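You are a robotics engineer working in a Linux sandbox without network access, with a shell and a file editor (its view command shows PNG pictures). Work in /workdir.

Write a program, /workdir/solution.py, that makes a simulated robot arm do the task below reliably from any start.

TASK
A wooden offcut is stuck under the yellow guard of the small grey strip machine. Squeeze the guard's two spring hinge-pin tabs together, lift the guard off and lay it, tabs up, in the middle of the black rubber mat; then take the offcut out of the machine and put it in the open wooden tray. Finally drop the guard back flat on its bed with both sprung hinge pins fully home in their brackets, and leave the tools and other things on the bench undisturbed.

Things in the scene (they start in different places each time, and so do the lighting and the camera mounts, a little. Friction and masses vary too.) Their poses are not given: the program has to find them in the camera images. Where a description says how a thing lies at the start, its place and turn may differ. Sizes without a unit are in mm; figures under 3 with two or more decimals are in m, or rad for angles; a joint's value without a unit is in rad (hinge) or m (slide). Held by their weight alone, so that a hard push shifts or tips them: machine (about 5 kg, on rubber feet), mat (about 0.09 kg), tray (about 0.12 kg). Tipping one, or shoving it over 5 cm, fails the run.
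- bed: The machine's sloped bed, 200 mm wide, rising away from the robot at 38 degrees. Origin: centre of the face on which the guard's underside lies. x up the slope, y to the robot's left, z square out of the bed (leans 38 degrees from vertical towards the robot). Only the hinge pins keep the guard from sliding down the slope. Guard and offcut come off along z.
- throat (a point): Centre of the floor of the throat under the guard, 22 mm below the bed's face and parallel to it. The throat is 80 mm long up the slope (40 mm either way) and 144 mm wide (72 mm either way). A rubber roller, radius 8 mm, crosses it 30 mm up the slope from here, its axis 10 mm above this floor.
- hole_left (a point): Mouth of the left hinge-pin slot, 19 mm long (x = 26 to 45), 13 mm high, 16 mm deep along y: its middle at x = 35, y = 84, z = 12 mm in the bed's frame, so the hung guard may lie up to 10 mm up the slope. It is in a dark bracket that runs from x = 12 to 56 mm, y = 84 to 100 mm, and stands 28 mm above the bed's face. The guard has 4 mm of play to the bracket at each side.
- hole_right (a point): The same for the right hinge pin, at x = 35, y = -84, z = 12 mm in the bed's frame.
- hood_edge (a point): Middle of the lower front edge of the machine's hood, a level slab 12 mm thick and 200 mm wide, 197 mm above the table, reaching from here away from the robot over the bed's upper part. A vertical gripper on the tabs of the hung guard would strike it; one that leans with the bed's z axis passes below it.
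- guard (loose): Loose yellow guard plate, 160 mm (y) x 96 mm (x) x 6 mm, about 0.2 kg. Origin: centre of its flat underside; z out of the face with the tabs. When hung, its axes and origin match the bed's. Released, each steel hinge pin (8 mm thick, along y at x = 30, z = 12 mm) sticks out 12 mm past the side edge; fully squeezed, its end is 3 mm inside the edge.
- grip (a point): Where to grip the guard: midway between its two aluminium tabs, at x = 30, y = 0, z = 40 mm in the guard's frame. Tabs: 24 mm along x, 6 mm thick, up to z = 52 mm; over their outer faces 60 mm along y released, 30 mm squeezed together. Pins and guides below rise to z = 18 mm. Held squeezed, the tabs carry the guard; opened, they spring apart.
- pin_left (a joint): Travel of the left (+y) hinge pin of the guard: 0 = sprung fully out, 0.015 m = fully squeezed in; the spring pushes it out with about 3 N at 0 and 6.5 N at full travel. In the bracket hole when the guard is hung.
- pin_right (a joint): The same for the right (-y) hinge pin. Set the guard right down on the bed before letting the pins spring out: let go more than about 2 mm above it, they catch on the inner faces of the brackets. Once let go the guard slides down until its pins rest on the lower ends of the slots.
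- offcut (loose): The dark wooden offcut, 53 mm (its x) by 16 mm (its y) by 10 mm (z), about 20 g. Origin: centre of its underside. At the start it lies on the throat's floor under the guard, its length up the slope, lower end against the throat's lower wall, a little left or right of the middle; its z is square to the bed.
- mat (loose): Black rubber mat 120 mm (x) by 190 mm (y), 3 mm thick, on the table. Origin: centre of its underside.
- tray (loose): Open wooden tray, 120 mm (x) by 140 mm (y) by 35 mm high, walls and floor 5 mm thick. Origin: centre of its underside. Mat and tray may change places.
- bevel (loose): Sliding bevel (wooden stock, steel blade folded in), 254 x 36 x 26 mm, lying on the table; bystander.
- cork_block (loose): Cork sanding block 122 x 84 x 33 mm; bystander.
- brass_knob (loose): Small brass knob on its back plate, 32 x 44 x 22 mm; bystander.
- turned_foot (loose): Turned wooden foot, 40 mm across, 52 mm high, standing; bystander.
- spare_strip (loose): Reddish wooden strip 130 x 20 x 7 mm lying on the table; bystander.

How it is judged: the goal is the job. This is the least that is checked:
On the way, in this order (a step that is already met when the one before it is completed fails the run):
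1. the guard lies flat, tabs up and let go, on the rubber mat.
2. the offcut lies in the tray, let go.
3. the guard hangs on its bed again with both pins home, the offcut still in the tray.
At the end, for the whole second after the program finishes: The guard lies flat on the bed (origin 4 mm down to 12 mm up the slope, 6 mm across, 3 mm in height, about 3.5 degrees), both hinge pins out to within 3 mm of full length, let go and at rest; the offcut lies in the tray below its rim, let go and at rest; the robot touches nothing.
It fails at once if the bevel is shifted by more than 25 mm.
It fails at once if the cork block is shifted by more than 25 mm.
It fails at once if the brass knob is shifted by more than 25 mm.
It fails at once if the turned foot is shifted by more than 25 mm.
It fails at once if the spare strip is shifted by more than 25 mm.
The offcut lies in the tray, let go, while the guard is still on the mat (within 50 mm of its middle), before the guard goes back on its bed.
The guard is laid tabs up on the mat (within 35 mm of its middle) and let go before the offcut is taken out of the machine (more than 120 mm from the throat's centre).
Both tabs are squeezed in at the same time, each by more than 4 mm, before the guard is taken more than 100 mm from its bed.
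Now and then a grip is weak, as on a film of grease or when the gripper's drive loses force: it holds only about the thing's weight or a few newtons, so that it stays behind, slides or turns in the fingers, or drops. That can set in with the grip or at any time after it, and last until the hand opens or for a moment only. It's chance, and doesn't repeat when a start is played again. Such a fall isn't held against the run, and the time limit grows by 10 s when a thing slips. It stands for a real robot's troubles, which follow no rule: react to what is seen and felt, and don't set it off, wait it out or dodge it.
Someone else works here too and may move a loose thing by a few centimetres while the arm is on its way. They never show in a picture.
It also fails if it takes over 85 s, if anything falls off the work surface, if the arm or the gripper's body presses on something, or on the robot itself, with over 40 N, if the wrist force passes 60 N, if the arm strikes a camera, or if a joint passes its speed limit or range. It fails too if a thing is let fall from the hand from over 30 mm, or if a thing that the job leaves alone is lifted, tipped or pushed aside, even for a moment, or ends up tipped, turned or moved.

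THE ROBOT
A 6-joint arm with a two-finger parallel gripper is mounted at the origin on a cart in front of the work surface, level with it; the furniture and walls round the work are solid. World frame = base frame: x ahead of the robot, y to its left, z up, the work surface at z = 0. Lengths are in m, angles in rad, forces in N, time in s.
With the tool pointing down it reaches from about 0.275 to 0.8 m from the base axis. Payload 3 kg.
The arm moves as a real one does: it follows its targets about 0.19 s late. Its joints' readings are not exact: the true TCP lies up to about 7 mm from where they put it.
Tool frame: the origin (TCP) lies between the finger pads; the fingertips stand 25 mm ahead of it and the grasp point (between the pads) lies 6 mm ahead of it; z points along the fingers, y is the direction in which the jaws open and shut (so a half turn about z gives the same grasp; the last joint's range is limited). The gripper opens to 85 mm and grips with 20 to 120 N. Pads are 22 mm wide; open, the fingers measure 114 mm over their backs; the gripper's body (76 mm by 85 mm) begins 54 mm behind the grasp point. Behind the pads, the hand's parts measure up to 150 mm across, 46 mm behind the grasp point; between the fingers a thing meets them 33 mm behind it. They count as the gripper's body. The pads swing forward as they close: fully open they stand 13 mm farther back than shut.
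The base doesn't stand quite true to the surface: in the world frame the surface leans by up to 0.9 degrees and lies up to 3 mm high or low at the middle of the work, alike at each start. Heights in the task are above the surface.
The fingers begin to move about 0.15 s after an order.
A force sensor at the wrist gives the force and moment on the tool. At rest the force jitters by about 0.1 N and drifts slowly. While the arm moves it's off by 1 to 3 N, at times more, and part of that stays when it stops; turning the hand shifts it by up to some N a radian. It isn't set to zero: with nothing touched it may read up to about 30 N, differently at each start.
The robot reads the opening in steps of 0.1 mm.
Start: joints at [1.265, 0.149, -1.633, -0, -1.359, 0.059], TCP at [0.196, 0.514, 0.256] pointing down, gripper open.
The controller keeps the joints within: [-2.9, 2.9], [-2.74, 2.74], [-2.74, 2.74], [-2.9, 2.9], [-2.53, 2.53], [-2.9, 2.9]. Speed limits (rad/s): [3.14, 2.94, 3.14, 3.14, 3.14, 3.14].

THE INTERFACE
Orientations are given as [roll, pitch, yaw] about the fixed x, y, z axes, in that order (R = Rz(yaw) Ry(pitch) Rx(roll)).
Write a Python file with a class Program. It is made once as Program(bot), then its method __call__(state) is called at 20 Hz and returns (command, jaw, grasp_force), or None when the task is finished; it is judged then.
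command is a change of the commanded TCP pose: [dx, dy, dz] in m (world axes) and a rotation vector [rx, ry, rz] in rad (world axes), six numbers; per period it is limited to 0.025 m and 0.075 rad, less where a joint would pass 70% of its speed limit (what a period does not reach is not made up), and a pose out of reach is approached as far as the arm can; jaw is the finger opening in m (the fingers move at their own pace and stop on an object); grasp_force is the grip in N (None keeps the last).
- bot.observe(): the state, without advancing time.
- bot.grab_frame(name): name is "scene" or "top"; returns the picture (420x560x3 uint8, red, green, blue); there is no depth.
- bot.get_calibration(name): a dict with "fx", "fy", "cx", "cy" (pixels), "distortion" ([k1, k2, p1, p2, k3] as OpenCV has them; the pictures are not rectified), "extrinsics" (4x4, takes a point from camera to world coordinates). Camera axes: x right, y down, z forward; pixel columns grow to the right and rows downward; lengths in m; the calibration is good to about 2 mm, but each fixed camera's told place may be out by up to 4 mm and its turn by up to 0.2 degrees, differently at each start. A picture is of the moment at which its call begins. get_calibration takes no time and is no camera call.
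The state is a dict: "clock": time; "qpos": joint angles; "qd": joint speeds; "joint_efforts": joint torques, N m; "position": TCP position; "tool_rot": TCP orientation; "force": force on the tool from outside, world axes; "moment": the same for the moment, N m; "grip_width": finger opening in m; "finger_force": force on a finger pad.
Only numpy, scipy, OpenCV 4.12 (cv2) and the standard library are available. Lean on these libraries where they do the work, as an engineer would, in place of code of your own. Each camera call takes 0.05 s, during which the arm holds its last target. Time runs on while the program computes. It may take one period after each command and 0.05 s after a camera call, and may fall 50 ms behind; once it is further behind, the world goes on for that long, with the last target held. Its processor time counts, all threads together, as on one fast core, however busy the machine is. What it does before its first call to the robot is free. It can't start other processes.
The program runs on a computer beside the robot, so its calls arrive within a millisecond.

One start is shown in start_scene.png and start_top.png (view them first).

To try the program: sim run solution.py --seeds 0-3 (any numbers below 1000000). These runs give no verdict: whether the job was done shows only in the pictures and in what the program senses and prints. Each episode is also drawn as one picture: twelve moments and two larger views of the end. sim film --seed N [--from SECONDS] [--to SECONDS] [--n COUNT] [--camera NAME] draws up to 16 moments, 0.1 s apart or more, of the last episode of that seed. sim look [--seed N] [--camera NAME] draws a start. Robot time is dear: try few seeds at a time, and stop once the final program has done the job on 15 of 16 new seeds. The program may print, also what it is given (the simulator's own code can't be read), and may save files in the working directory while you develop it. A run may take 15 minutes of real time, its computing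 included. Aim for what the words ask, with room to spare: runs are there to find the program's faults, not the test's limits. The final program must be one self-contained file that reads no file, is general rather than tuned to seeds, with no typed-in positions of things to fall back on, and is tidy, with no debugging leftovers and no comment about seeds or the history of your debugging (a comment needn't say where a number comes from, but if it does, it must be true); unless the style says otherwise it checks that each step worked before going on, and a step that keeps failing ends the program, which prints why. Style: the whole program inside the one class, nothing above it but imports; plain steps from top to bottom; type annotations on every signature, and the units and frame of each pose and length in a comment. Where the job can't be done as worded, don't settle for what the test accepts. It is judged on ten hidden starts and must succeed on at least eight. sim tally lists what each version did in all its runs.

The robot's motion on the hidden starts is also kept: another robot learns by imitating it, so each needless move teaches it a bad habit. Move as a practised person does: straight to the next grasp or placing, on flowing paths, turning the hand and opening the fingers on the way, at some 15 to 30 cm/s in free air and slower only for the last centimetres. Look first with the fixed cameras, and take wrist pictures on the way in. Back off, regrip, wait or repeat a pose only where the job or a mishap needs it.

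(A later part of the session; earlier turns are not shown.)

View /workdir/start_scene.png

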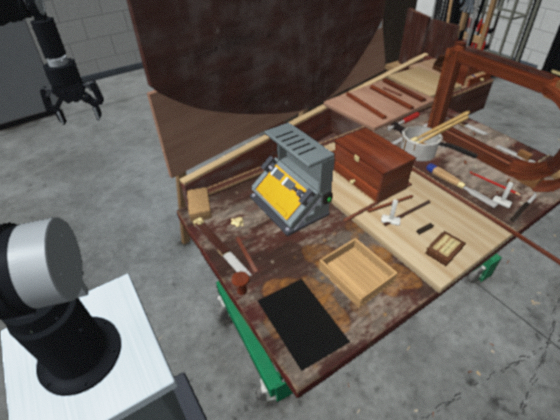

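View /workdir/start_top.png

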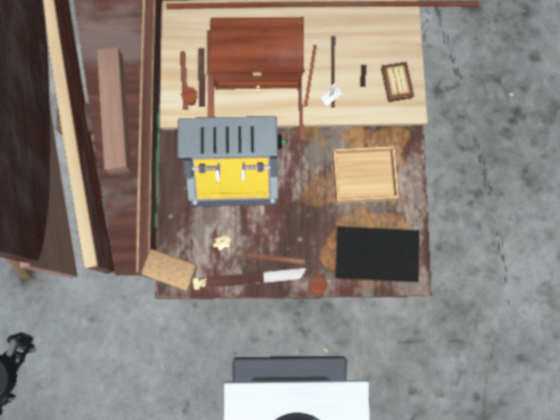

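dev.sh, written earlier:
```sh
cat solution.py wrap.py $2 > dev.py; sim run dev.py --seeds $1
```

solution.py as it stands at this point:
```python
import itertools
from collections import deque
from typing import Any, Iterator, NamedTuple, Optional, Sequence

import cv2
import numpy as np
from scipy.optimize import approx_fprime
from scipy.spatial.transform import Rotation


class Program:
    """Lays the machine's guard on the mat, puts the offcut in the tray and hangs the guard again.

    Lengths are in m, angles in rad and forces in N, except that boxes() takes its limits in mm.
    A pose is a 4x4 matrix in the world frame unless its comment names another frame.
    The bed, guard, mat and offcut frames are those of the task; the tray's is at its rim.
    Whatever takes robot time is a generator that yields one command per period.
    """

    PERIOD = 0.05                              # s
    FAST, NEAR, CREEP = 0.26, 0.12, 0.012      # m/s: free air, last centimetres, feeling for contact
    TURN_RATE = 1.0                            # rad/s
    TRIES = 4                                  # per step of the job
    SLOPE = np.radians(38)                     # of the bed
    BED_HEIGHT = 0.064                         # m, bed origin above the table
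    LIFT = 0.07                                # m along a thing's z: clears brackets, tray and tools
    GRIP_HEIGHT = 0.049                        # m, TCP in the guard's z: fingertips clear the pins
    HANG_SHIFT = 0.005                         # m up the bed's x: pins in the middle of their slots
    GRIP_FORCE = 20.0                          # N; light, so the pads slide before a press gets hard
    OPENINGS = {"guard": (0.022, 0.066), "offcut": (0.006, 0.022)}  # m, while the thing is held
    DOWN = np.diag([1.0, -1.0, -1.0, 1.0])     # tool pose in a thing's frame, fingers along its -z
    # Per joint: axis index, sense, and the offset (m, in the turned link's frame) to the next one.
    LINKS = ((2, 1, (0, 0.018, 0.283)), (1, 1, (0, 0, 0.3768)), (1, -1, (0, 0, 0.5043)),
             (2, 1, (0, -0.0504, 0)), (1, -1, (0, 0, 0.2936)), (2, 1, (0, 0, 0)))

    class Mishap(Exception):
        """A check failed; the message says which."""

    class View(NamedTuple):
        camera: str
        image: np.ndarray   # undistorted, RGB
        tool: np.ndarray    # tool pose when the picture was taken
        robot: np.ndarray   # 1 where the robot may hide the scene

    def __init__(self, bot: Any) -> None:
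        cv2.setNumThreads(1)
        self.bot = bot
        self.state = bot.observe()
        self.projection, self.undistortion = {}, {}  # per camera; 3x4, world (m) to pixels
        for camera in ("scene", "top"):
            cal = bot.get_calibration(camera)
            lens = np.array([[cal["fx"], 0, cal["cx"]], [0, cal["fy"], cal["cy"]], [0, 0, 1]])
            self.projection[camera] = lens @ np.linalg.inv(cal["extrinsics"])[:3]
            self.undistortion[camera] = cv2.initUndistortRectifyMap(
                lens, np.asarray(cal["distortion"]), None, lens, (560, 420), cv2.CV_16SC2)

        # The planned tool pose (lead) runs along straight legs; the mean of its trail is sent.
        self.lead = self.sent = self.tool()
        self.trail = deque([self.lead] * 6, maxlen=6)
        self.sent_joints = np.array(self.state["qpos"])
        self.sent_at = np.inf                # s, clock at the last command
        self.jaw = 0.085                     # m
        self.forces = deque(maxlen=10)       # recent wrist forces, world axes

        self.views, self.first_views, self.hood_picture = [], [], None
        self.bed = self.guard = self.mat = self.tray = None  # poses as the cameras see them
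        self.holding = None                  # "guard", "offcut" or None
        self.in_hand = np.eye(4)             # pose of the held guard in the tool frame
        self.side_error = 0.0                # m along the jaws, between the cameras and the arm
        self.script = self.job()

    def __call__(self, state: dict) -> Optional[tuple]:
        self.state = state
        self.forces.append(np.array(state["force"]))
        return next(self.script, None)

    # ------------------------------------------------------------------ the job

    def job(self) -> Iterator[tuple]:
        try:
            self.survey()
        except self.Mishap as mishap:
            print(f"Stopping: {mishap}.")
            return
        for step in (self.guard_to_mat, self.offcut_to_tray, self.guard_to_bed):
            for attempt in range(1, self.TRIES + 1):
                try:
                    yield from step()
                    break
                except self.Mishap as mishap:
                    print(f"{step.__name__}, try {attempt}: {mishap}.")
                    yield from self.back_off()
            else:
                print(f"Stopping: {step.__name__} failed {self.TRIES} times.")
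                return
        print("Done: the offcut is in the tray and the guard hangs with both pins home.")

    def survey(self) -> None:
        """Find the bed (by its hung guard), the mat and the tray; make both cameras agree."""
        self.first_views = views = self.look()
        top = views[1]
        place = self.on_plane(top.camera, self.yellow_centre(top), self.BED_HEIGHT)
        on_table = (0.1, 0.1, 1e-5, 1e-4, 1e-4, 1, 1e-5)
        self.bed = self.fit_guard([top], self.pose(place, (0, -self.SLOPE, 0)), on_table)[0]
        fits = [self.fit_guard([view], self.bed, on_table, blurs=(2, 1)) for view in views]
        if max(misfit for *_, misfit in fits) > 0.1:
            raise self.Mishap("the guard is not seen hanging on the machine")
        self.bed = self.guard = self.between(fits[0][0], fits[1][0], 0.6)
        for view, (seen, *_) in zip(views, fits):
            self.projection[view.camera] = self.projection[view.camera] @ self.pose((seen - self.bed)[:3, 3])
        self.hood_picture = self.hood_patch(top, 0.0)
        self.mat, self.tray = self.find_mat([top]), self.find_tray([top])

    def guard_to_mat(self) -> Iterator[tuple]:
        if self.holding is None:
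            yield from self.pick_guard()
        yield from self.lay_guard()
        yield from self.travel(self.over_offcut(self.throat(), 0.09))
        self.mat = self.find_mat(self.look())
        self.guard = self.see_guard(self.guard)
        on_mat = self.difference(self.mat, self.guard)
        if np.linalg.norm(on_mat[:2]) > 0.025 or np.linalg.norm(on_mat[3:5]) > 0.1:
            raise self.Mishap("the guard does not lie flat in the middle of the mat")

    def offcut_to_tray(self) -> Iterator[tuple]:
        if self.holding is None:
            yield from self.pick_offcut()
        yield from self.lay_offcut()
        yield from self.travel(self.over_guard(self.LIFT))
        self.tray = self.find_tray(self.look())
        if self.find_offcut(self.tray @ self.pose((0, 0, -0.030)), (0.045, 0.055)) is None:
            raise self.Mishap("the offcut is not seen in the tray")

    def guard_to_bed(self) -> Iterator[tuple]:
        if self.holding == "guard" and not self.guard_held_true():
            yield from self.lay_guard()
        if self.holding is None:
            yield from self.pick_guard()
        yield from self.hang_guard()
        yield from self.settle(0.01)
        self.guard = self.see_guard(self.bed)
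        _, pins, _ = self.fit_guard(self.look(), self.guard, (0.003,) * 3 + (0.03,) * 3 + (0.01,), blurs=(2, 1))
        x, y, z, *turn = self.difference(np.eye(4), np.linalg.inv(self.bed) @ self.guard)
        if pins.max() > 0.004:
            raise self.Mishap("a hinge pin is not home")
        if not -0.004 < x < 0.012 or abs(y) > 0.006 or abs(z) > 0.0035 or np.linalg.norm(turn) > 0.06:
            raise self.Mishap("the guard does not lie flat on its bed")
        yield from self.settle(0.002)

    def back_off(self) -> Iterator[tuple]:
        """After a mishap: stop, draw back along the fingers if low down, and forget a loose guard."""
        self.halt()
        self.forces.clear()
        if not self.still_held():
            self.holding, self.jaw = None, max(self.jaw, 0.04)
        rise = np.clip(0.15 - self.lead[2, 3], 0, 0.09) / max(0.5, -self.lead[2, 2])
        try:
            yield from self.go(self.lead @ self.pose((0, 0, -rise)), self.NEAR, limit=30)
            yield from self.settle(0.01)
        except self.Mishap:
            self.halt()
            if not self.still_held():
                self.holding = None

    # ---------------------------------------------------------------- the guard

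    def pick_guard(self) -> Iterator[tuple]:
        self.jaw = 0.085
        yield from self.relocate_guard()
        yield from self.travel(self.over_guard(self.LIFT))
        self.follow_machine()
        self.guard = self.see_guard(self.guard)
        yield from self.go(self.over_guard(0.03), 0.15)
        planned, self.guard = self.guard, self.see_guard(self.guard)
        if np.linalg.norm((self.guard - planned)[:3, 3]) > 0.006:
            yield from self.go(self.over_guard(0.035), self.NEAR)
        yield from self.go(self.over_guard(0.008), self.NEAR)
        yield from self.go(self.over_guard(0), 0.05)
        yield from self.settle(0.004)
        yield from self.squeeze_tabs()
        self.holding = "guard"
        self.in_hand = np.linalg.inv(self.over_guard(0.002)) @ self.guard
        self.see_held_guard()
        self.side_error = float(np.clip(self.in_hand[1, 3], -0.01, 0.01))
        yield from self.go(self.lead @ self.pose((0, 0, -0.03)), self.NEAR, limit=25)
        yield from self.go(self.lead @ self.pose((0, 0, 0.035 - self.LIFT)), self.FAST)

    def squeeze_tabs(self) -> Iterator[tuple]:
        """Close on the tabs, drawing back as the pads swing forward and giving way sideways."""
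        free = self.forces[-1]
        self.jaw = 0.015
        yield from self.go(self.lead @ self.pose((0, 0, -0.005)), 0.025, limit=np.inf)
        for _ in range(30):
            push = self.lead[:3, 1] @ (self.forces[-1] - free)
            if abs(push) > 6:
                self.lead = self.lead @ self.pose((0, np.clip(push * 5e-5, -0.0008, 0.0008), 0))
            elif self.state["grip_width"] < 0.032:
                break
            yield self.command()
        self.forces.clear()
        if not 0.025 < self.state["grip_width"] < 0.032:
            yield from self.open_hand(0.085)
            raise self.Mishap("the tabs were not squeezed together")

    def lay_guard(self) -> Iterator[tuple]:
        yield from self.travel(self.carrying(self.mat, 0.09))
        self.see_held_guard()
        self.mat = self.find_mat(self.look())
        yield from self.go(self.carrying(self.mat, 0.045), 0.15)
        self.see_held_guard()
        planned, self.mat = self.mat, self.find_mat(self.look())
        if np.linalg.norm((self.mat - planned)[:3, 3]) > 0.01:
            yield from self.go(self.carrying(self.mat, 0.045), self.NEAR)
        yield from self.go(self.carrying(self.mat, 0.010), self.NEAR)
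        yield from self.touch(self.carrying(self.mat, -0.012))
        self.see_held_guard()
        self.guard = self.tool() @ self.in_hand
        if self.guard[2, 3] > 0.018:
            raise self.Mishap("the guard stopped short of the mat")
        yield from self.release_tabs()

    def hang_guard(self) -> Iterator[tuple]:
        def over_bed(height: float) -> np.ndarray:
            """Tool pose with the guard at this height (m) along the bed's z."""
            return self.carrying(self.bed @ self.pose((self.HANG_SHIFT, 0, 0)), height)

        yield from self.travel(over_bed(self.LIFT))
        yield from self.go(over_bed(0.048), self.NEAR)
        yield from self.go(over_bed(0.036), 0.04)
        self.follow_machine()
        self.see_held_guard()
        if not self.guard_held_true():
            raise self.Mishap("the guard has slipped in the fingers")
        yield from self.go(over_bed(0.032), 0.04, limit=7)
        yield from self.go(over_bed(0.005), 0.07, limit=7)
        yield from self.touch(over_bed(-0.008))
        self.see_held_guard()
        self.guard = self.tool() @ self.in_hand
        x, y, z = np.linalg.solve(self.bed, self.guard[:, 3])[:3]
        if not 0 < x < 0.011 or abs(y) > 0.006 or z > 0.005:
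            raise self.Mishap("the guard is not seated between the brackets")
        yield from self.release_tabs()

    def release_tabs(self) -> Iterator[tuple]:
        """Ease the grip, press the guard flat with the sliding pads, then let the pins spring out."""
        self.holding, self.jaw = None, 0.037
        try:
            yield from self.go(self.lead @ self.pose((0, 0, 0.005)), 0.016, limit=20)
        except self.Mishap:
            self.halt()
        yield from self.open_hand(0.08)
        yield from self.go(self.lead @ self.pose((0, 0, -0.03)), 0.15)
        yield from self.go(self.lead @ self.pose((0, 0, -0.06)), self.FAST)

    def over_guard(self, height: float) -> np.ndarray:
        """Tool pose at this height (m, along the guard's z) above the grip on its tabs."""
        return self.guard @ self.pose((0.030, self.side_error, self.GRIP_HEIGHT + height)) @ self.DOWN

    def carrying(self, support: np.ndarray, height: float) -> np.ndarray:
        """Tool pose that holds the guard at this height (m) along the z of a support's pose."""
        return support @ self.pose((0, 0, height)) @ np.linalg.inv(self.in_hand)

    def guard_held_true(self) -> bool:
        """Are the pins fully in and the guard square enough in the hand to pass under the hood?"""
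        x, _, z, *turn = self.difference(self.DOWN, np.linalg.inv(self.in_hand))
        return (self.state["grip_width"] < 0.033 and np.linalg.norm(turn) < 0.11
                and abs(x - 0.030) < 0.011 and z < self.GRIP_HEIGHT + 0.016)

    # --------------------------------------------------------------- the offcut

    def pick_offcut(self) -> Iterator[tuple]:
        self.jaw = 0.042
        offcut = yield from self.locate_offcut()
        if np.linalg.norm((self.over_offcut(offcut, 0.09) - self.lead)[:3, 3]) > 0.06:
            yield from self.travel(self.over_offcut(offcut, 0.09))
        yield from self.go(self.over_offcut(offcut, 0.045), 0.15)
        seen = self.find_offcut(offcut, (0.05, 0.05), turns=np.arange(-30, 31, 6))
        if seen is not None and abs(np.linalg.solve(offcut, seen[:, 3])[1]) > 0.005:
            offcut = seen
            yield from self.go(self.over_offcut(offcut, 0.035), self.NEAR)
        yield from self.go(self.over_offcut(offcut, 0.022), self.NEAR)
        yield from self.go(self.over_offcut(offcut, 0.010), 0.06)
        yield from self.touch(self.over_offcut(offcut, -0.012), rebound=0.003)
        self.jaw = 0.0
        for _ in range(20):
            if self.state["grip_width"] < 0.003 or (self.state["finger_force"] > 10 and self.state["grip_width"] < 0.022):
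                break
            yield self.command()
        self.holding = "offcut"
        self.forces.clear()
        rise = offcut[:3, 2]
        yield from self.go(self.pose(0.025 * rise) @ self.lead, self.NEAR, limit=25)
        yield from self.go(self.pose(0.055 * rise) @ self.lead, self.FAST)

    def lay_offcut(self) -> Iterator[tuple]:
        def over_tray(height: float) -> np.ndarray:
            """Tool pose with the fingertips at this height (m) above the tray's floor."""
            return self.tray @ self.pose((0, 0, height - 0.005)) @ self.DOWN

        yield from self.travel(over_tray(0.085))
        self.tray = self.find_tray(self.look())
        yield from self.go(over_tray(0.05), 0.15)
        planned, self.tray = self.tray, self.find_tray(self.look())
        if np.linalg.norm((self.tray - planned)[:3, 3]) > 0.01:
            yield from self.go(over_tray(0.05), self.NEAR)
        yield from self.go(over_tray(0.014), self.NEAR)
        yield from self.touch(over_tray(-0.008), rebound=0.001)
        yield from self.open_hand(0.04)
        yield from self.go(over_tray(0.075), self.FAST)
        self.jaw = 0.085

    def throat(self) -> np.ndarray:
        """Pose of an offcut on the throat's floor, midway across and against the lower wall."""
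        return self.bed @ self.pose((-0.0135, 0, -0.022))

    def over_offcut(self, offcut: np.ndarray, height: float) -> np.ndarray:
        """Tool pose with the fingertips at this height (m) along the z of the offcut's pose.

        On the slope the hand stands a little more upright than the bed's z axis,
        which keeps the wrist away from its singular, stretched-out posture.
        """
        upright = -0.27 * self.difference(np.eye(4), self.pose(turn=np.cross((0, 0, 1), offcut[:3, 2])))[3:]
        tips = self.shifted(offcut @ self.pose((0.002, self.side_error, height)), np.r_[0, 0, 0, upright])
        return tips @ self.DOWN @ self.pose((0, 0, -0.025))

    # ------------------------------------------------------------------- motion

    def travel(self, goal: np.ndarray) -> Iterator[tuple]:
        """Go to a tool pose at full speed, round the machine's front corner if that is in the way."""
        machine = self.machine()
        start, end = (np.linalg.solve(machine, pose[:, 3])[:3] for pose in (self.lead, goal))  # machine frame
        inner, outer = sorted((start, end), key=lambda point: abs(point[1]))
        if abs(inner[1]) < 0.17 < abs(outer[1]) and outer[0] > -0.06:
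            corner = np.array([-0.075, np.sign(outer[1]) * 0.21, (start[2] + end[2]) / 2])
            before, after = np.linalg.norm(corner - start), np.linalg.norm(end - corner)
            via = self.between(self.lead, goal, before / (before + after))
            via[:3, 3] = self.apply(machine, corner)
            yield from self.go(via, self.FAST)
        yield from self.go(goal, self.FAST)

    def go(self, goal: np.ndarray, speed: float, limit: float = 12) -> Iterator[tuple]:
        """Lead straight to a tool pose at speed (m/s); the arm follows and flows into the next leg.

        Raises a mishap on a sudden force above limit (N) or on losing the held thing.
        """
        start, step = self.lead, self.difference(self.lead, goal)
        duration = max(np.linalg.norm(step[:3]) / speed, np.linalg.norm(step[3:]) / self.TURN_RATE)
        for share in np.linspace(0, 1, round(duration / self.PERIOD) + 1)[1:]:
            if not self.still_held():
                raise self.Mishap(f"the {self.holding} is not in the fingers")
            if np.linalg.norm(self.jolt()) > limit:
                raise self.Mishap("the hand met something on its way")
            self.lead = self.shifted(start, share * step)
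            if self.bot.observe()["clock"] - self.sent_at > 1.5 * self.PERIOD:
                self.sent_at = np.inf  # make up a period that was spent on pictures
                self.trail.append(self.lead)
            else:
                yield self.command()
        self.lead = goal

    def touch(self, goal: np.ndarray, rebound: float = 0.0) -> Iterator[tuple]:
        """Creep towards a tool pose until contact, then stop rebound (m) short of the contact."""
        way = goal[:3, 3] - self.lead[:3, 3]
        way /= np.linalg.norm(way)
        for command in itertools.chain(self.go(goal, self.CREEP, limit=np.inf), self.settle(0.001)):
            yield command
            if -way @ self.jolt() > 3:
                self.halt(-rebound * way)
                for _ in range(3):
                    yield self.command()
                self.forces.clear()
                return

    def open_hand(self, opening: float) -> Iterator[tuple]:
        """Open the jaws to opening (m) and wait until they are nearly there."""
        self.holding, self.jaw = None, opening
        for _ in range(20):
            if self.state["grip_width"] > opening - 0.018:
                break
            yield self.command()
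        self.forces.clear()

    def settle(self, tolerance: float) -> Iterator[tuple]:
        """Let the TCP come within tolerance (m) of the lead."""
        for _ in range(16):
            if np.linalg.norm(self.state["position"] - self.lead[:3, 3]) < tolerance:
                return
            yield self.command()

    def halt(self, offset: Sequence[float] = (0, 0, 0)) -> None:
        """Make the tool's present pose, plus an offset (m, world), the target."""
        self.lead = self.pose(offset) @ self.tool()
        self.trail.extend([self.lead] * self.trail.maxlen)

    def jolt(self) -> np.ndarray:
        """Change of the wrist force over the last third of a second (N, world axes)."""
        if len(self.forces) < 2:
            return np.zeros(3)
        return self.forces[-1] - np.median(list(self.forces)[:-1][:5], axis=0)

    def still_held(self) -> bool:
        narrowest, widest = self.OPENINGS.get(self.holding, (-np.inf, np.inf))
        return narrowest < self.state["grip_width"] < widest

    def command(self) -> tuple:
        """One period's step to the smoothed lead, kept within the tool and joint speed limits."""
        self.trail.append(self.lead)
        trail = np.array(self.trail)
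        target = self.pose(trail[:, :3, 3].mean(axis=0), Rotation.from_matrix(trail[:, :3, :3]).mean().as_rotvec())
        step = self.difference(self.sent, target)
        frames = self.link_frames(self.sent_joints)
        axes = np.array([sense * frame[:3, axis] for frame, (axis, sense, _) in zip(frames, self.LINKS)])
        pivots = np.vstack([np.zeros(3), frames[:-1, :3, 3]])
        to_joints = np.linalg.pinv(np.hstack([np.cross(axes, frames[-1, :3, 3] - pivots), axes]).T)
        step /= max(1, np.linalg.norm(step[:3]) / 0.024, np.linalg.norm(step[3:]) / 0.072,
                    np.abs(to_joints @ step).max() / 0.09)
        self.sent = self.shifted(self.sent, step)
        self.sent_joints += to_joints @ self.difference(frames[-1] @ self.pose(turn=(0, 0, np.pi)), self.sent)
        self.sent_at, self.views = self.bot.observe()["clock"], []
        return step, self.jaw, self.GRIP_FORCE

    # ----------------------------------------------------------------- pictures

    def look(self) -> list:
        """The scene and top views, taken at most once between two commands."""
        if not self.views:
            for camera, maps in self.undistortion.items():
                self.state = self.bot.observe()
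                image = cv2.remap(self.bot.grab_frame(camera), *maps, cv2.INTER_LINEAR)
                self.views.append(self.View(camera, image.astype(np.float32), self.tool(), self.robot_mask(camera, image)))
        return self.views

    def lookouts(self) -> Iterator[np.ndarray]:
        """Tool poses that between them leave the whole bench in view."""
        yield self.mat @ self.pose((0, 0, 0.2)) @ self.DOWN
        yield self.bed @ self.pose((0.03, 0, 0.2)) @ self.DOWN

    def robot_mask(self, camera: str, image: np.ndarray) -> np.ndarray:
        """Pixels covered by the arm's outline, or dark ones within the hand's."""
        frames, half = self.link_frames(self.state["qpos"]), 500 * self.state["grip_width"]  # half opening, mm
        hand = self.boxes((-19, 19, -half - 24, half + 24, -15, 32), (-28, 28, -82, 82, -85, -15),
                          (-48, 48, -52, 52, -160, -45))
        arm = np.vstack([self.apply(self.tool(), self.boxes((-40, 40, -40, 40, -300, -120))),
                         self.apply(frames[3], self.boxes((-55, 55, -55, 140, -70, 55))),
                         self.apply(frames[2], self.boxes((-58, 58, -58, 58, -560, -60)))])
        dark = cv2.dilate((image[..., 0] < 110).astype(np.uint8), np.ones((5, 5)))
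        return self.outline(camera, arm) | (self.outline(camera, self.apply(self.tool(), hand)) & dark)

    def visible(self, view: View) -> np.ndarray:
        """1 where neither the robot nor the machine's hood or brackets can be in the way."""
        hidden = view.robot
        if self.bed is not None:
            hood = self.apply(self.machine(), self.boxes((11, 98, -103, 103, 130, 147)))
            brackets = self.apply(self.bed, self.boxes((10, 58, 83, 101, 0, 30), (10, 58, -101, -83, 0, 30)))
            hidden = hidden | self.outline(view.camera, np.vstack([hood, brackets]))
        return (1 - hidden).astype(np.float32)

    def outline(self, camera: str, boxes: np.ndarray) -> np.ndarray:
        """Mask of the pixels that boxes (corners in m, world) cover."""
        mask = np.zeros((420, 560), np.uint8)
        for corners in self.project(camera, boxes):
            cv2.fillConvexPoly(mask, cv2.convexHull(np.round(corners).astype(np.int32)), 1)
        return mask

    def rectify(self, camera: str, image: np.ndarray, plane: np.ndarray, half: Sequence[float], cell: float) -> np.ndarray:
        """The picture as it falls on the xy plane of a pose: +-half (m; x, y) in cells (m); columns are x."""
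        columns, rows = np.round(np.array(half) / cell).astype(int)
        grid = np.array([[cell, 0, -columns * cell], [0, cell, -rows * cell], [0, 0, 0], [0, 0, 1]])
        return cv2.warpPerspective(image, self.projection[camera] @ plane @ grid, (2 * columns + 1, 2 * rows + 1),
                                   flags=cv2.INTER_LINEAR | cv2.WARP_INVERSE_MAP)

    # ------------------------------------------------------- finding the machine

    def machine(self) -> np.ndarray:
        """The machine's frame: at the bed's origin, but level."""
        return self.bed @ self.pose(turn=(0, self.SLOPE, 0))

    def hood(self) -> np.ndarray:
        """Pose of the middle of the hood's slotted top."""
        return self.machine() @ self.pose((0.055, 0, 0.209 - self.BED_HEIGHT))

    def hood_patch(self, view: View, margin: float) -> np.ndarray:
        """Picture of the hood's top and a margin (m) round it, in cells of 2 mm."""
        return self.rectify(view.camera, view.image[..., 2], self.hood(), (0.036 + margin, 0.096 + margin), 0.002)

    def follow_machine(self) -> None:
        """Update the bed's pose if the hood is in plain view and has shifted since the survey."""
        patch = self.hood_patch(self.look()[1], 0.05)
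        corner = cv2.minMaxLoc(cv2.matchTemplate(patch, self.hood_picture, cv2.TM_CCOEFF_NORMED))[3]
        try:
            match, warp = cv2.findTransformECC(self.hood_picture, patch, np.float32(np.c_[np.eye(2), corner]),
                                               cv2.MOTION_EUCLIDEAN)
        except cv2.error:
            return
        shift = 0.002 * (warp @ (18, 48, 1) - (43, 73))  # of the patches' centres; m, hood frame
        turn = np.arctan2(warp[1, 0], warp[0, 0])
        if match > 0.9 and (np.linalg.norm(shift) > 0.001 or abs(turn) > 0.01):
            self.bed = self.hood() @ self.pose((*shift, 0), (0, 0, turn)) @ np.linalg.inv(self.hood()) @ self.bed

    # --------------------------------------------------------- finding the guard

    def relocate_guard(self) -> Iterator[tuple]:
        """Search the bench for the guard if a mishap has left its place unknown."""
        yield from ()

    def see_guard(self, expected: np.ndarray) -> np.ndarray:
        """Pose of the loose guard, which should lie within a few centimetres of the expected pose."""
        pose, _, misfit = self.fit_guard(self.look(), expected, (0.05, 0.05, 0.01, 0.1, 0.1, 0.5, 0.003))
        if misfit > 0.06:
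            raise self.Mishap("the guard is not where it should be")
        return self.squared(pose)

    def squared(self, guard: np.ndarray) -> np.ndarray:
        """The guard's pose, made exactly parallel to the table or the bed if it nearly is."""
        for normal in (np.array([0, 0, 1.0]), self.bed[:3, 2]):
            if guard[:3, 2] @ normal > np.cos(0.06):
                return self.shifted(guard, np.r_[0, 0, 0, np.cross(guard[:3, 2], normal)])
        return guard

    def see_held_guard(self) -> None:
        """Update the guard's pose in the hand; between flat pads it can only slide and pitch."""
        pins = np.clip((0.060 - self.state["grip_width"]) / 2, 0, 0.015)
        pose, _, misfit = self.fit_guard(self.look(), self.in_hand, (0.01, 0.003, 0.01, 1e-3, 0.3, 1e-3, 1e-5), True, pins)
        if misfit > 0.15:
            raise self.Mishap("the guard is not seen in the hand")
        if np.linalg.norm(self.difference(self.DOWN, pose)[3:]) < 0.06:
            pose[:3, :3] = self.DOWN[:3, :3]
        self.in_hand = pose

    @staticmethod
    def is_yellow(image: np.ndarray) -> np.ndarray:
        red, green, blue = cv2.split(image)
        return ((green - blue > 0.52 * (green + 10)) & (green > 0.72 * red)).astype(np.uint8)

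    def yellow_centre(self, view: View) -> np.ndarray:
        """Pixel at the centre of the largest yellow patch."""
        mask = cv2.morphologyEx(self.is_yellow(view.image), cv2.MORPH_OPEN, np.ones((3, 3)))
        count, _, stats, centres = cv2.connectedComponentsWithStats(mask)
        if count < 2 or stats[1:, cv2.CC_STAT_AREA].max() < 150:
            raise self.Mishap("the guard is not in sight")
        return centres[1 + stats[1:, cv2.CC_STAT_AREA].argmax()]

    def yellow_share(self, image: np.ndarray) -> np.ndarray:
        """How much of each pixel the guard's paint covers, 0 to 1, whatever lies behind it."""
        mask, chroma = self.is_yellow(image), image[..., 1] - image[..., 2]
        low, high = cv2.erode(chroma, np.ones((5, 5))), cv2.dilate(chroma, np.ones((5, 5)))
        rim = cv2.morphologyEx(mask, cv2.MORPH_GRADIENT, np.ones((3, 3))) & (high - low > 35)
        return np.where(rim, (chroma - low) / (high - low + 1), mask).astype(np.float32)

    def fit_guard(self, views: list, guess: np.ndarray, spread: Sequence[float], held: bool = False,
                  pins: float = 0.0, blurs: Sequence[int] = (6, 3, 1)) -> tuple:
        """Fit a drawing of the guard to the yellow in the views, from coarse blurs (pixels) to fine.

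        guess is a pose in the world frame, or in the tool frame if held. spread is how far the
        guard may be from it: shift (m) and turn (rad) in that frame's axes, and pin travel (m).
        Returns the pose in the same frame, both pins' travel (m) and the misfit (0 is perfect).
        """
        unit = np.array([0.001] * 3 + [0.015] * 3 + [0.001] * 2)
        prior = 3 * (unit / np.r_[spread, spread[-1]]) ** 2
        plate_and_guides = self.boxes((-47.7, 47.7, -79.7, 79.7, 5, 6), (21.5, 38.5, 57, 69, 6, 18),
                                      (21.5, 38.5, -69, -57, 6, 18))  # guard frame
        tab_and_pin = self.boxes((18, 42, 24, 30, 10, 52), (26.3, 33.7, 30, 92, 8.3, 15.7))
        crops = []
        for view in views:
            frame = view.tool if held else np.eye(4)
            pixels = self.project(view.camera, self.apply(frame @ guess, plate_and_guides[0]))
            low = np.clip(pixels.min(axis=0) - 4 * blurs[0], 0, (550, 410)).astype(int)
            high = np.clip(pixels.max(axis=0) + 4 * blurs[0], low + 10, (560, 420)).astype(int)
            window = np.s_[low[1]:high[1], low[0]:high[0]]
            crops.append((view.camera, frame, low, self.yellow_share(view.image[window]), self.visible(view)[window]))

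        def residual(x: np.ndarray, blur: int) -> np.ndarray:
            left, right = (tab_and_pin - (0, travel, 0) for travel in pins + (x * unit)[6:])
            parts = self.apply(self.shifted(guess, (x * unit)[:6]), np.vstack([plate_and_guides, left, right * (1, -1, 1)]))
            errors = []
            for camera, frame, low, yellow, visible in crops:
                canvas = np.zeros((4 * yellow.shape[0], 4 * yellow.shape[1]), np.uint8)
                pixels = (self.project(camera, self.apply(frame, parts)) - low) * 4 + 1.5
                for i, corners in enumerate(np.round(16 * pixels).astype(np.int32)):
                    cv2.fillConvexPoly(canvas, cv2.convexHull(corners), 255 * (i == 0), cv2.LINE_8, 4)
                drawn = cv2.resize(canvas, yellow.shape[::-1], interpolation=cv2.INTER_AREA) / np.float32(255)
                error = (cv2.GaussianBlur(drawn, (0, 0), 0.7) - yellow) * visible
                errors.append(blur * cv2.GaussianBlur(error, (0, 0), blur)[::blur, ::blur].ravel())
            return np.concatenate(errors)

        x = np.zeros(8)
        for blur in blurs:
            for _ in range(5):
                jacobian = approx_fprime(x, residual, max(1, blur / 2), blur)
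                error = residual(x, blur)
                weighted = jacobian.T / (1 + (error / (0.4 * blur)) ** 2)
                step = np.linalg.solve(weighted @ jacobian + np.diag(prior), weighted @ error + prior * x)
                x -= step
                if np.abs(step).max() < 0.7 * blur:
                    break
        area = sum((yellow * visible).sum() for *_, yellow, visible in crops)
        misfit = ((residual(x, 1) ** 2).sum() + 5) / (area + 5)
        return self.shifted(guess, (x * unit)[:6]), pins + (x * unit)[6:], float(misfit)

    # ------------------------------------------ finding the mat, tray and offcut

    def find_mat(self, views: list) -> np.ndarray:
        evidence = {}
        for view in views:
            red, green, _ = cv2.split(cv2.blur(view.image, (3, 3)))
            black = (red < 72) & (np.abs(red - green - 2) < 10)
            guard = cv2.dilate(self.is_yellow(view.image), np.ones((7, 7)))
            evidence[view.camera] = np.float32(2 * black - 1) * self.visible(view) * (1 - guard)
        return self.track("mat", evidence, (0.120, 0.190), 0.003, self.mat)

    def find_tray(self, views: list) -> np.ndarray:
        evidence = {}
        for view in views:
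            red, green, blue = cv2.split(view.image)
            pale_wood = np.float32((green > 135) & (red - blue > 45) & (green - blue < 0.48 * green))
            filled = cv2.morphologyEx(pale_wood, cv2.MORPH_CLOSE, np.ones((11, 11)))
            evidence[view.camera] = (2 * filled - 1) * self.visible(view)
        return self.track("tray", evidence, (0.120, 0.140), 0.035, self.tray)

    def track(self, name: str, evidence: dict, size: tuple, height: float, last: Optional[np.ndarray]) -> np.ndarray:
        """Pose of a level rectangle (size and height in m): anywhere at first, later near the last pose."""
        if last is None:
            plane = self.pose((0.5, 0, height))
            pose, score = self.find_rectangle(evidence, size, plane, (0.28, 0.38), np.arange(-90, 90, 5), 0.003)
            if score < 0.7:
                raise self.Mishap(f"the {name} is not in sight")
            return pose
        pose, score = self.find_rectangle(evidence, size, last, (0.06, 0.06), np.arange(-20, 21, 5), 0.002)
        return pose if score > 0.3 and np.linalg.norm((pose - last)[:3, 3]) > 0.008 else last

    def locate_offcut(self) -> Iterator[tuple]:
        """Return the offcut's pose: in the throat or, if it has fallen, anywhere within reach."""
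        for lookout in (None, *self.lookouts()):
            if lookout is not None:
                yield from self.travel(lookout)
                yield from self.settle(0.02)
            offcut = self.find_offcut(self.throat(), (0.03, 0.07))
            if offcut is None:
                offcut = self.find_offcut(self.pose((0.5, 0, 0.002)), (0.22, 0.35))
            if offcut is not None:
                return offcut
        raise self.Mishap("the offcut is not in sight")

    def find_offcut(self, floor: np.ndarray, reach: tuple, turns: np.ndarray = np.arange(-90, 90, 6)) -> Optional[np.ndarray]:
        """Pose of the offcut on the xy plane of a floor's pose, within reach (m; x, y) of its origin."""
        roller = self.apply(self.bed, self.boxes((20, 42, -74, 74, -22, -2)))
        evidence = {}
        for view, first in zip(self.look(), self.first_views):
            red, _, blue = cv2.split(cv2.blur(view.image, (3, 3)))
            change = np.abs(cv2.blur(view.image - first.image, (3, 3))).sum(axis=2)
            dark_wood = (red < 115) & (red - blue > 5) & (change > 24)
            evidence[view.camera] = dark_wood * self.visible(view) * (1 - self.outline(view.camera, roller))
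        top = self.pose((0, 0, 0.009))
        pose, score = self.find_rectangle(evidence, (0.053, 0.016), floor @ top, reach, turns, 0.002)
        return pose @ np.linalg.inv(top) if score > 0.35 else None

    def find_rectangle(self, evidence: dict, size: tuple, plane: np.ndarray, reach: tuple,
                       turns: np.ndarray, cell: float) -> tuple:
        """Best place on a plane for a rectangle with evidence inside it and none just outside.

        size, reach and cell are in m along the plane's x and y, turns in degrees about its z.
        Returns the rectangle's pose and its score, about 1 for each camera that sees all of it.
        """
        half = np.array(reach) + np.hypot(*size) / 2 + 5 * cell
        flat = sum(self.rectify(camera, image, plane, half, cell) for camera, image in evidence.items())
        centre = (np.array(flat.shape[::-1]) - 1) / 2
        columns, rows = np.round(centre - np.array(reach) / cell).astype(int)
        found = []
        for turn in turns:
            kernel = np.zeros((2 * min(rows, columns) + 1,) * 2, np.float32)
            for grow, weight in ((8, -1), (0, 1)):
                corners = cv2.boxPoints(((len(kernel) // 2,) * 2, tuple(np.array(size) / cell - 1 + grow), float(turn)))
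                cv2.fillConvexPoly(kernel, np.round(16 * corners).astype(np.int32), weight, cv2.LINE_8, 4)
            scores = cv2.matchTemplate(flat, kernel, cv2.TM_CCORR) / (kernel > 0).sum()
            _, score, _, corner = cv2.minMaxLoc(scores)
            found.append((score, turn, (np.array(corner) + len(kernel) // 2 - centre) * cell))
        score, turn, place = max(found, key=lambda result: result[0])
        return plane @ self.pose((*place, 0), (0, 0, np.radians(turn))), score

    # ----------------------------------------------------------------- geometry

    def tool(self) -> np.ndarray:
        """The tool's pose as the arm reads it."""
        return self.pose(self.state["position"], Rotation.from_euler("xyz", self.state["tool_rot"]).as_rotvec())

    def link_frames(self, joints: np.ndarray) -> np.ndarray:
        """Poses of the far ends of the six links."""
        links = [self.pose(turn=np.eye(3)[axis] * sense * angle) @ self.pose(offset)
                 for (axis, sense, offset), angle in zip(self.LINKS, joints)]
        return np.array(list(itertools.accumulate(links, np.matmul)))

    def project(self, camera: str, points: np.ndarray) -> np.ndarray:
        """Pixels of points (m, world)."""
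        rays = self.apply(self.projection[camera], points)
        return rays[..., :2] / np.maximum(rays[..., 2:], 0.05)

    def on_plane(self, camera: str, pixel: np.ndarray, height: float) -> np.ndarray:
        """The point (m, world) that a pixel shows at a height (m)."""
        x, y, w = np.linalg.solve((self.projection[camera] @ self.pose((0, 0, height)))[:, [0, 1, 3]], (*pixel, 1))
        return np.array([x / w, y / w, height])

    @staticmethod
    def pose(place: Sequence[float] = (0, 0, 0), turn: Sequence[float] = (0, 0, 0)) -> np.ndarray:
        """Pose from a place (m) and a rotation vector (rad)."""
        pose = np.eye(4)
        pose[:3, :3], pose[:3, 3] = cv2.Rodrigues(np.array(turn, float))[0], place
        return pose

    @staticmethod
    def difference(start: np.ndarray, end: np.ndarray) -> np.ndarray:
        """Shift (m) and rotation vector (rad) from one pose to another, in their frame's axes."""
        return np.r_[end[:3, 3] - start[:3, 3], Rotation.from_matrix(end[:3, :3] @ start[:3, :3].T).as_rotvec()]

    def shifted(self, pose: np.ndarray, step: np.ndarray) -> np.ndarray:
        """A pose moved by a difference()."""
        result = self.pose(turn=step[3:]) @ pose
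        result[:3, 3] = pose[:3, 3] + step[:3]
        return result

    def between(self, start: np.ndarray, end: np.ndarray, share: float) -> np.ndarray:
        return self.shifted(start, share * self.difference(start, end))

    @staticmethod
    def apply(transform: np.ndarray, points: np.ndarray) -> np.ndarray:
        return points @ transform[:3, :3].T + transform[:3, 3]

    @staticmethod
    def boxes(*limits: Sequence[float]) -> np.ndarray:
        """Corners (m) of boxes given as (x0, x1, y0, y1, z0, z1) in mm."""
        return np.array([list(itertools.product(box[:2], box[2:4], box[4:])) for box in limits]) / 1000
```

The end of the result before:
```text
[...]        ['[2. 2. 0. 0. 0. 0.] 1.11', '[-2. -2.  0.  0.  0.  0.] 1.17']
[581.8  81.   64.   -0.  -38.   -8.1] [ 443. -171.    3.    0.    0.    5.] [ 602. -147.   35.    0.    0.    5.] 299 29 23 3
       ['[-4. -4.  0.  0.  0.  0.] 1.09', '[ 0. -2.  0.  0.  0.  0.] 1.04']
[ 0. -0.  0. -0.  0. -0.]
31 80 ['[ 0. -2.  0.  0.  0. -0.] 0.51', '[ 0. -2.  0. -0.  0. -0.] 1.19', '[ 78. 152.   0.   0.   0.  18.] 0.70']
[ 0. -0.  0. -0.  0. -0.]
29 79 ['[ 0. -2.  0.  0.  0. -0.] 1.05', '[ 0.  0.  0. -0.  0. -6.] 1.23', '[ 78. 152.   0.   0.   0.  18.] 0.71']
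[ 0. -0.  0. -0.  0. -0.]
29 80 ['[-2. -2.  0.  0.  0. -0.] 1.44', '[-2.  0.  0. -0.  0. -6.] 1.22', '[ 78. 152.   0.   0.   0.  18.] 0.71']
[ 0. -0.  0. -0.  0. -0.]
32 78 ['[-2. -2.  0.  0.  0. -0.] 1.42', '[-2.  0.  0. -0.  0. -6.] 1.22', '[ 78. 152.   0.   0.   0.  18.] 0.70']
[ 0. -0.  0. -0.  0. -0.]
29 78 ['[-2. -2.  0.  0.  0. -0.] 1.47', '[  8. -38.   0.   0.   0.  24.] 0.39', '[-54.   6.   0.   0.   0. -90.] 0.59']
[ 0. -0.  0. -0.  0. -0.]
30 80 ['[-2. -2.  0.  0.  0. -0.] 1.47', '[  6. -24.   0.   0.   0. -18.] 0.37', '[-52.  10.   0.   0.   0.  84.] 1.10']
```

```bash
cd /workdir; python3 - <<'E'
s=open('solution.py').read()
s=s.replace('''    def relocate_guard(self) -> Iterator[tuple]:
        """Search the bench for the guard if a mishap has left its place unknown."""
        yield from ()
''','''    def locate_guard(self) -> Iterator[tuple]:
        """Return the guard's pose: near where it was last seen or, if it has fallen, anywhere."""
        with contextlib.suppress(self.Mishap):
            return self.see_guard(self.guard)
        for lookout in self.lookouts():
            yield from lookout
            with contextlib.suppress(self.Mishap):
                views = self.look()
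                point = cv2.triangulatePoints(*self.projection.values(), *map(self.yellow_centre, views)).ravel()
                guesses = [self.pose(point[:3] / point[3], (0, 0, yaw)) @ self.pose(turn=(0, pitch, 0))
                           for yaw in np.radians(np.arange(-135, 181, 45)) for pitch in (0, -0.5)]
                fits = [self.fit_guard(views, guess, (0.1,) * 3 + (0.5, 0.5, 1, 1e-5), blurs=(6,)) for guess in guesses]
                return self.see_guard(min(fits, key=lambda fit: fit[2])[0])
        raise self.Mishap("the guard is not seen lying tabs up")
''')
s=s.replace("import itertools","import contextlib\nimport itertools")
s=s.replace('''    def lookouts(self) -> Iterator[np.ndarray]:
        """Tool poses that between them leave the whole bench in view."""
        yield self.mat @ self.pose((0, 0, 0.2)) @ self.DOWN
        yield self.bed @ self.pose((0.03, 0, 0.2)) @ self.DOWN
''','''    def lookouts(self) -> Iterator[Iterable[tuple]]:
        """Moves that between them clear the view of the whole bench; the first is to stay put."""
        yield ()
        goals = (self.mat @ self.pose((0, 0, 0.18)) @ self.DOWN, self.bed @ self.pose((0.03, 0, 0.17)) @ self.DOWN)
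        for goal in sorted(goals, key=lambda pose: -np.linalg.norm((pose - self.lead)[:3, 3])):
            yield itertools.chain(self.travel(goal), self.settle(0.05))
''').replace("Any, Iterator","Any, Iterable, Iterator")
s=s.replace('''        for lookout in (None, *self.lookouts()):
            if lookout is not None:
                yield from self.travel(lookout)
                yield from self.settle(0.02)
''','''        for lookout in self.lookouts():
            yield from lookout
''')
s=s.replace('''        yield from self.relocate_guard()
        yield from self.travel(self.over_guard(self.LIFT))
        self.follow_machine()
        self.guard = self.see_guard(self.guard)
        yield from self.go(self.over_guard(0.03), 0.15)
''','''        self.guard = yield from self.locate_guard()
        yield from self.travel(self.over_guard(self.LIFT))
        yield from self.go(self.over_guard(0.03), 0.15)
        self.follow_machine()
''')
s=s.replace("np.arange(-20, 21, 5), 0.002)","np.arange(-20, 21, 5), 0.003)").replace(".max() < 150",".max() < 500").replace("score > 0.35 else","score > 0.42 else")
open('solution.py','w').write(s)
E
sh dev.sh 0-0
```

```text
seed 0: ran (30.05 s)
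  peaks (forces smoothed over 0.04 s; joint_speed as a share of its limit): {'wrist_N': 41.06, 'joint_speed': 0.48}
  printed:
    log 3
     0.05 L0 rect (0.12, 0.19) [ 632. -177.    3.    0.    0.  -10.] 1.19
     0.05 L0 rect (0.12, 0.14) [ 443. -189.   35.    0.    0.    0.] 1.26
     2.35 L1 guard [560.2 117.6  64.1  -0.7 -39.1 -10.8] pins [-0.  -0.1] mis 0.006 | bed [-0.  -0.1  0.1 -0.5 -1.1  0.3]
     3.65 L2 held [-30.7  -2.4  51.5 180.    1.3   0. ] pins [15. 15.] mis 0.008 | bed [ 0.5  2.4  0.2  0.1 -1.4  0.3]
     5.85 L3 held [ -31.6   -1.4   51.2 -180.     1.2    0. ] pins [15. 15.] mis 0.006 | bed [  76.3 -251.7  -12.1    1.    30.8    1.8]
     5.85 L3 rect (0.12, 0.19) [ 631.5 -180.     3.     0.     0.   -10. ] 0.61
     6.20 L4 held [ -31.9   -0.8   50.7 -180.     1.6    0. ] pins [15. 15.] mis 0.008 | bed [ 109.8 -267.7  -53.9    1.2   35.1    2. ]
     6.20 L4 rect (0.12, 0.19) [ 631.5 -180.     3.     0.     0.   -10. ] 0.72
     8.25 touch short of goal 7.6
     8.30 L5 held [ -33.2    0.4   48.2 -180.     2.1    0. ] pins [15. 15.] mis 0.007 | bed [  60.8 -276.  -127.5    0.9   35.8    1.4]
    11.20 L6 rect (0.12, 0.19) [ 629.  -176.5    3.     0.     0.   -10. ] 0.60
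    11.20 L6 guard [ 632.7 -175.9   -0.2    0.9   -1.9  -10.2] pins [-0.1 -0.3] mis 0.005 | bed [  61.2 -274.  -129.3    1.6   36.1    1.2]
    11.20 L6 rect (0.053, 0.016) [562.4 117.3  49.1   9.2 -37.  -26.3] 0.66
    11.55 L7 rect (0.053, 0.016) [573.1 109.8  58.5  17.6 -34.2 -40.6] 0.60
    13.40 touch short of goal 10.2
    offcut_to_tray, try 1: the hand met something on its way.
    16.25 L8 rect (0.12, 0.14) [ 443. -192.   35.    0.    0.    0.] 1.18
    16.55 L9 rect (0.12, 0.14) [ 446. -198.   35.    0.    0.   -5.] 1.05
    18.90 touch short of goal 4.0
    20.35 L10 rect (0.12, 0.14) [ 443.  -197.7   35.     0.     0.     0. ] 1.31
    20.35 L10 rect (0.053, 0.016) [ 427.2 -206.4   14.     0.     0.    -5. ] 0.76
    20.35 L10 guard [ 633.8 -174.8   -2.2    1.3   -2.    -9.7] pins [ 0.3 -0. ] mis 0.006 | bed [  60.7 -272.8 -131.4    2.4   35.9    1.9]
    20.65 L11 guard [ 634.8 -174.6   -3.1    1.5   -2.    -9.7] pins [ 0.4 -0.4] mis 0.006 | bed [  60.8 -272.4 -132.7    2.7   36.     1.8]
    22.00 L12 held [ -31.9   -1.4   49.1 -180.     2.     0. ] pins [15. 15.] mis 0.009 | bed [  61.  -273.8 -130.7    1.1   35.8    1.9]
    guard_to_bed, try 1: the hand met something on its way.
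    25.55 L13 held [-32.2  -3.1  50.8 180.   -1.2   0. ] pins [15. 15.] mis 0.014 | bed [ 5.2  1.7 50.7  0.1  1.1 -0.1]
    26.95 touch short of goal 7.1
    27.00 L14 held [-31.   -3.2  50.  180.    1.2   0. ] pins [15. 15.] mis 0.015 | bed [ 7.   0.5 -0.2 -0.  -1.3  0. ]
    28.45 L15 guard [560.8 119.3  64.   -0.7 -39.1 -10.9] pins [ 0.1 -0.2] mis 0.008 | bed [ 0.1  1.6 -0.1 -0.5 -1.1  0.2]
    28.45 L15 guard [560.6 119.4  63.9  -0.4 -38.5 -10.9] pins [ 0.1 -0.1] mis 0.008 | bed [-0.2  1.7 -0.  -0.3 -0.5  0.2]
    Done: the offcut is in the tray and the guard hangs with both pins home.
    28.65 end
seed 0 drawn, picture: /workdir/pics/film_17_0.png
1 run
```

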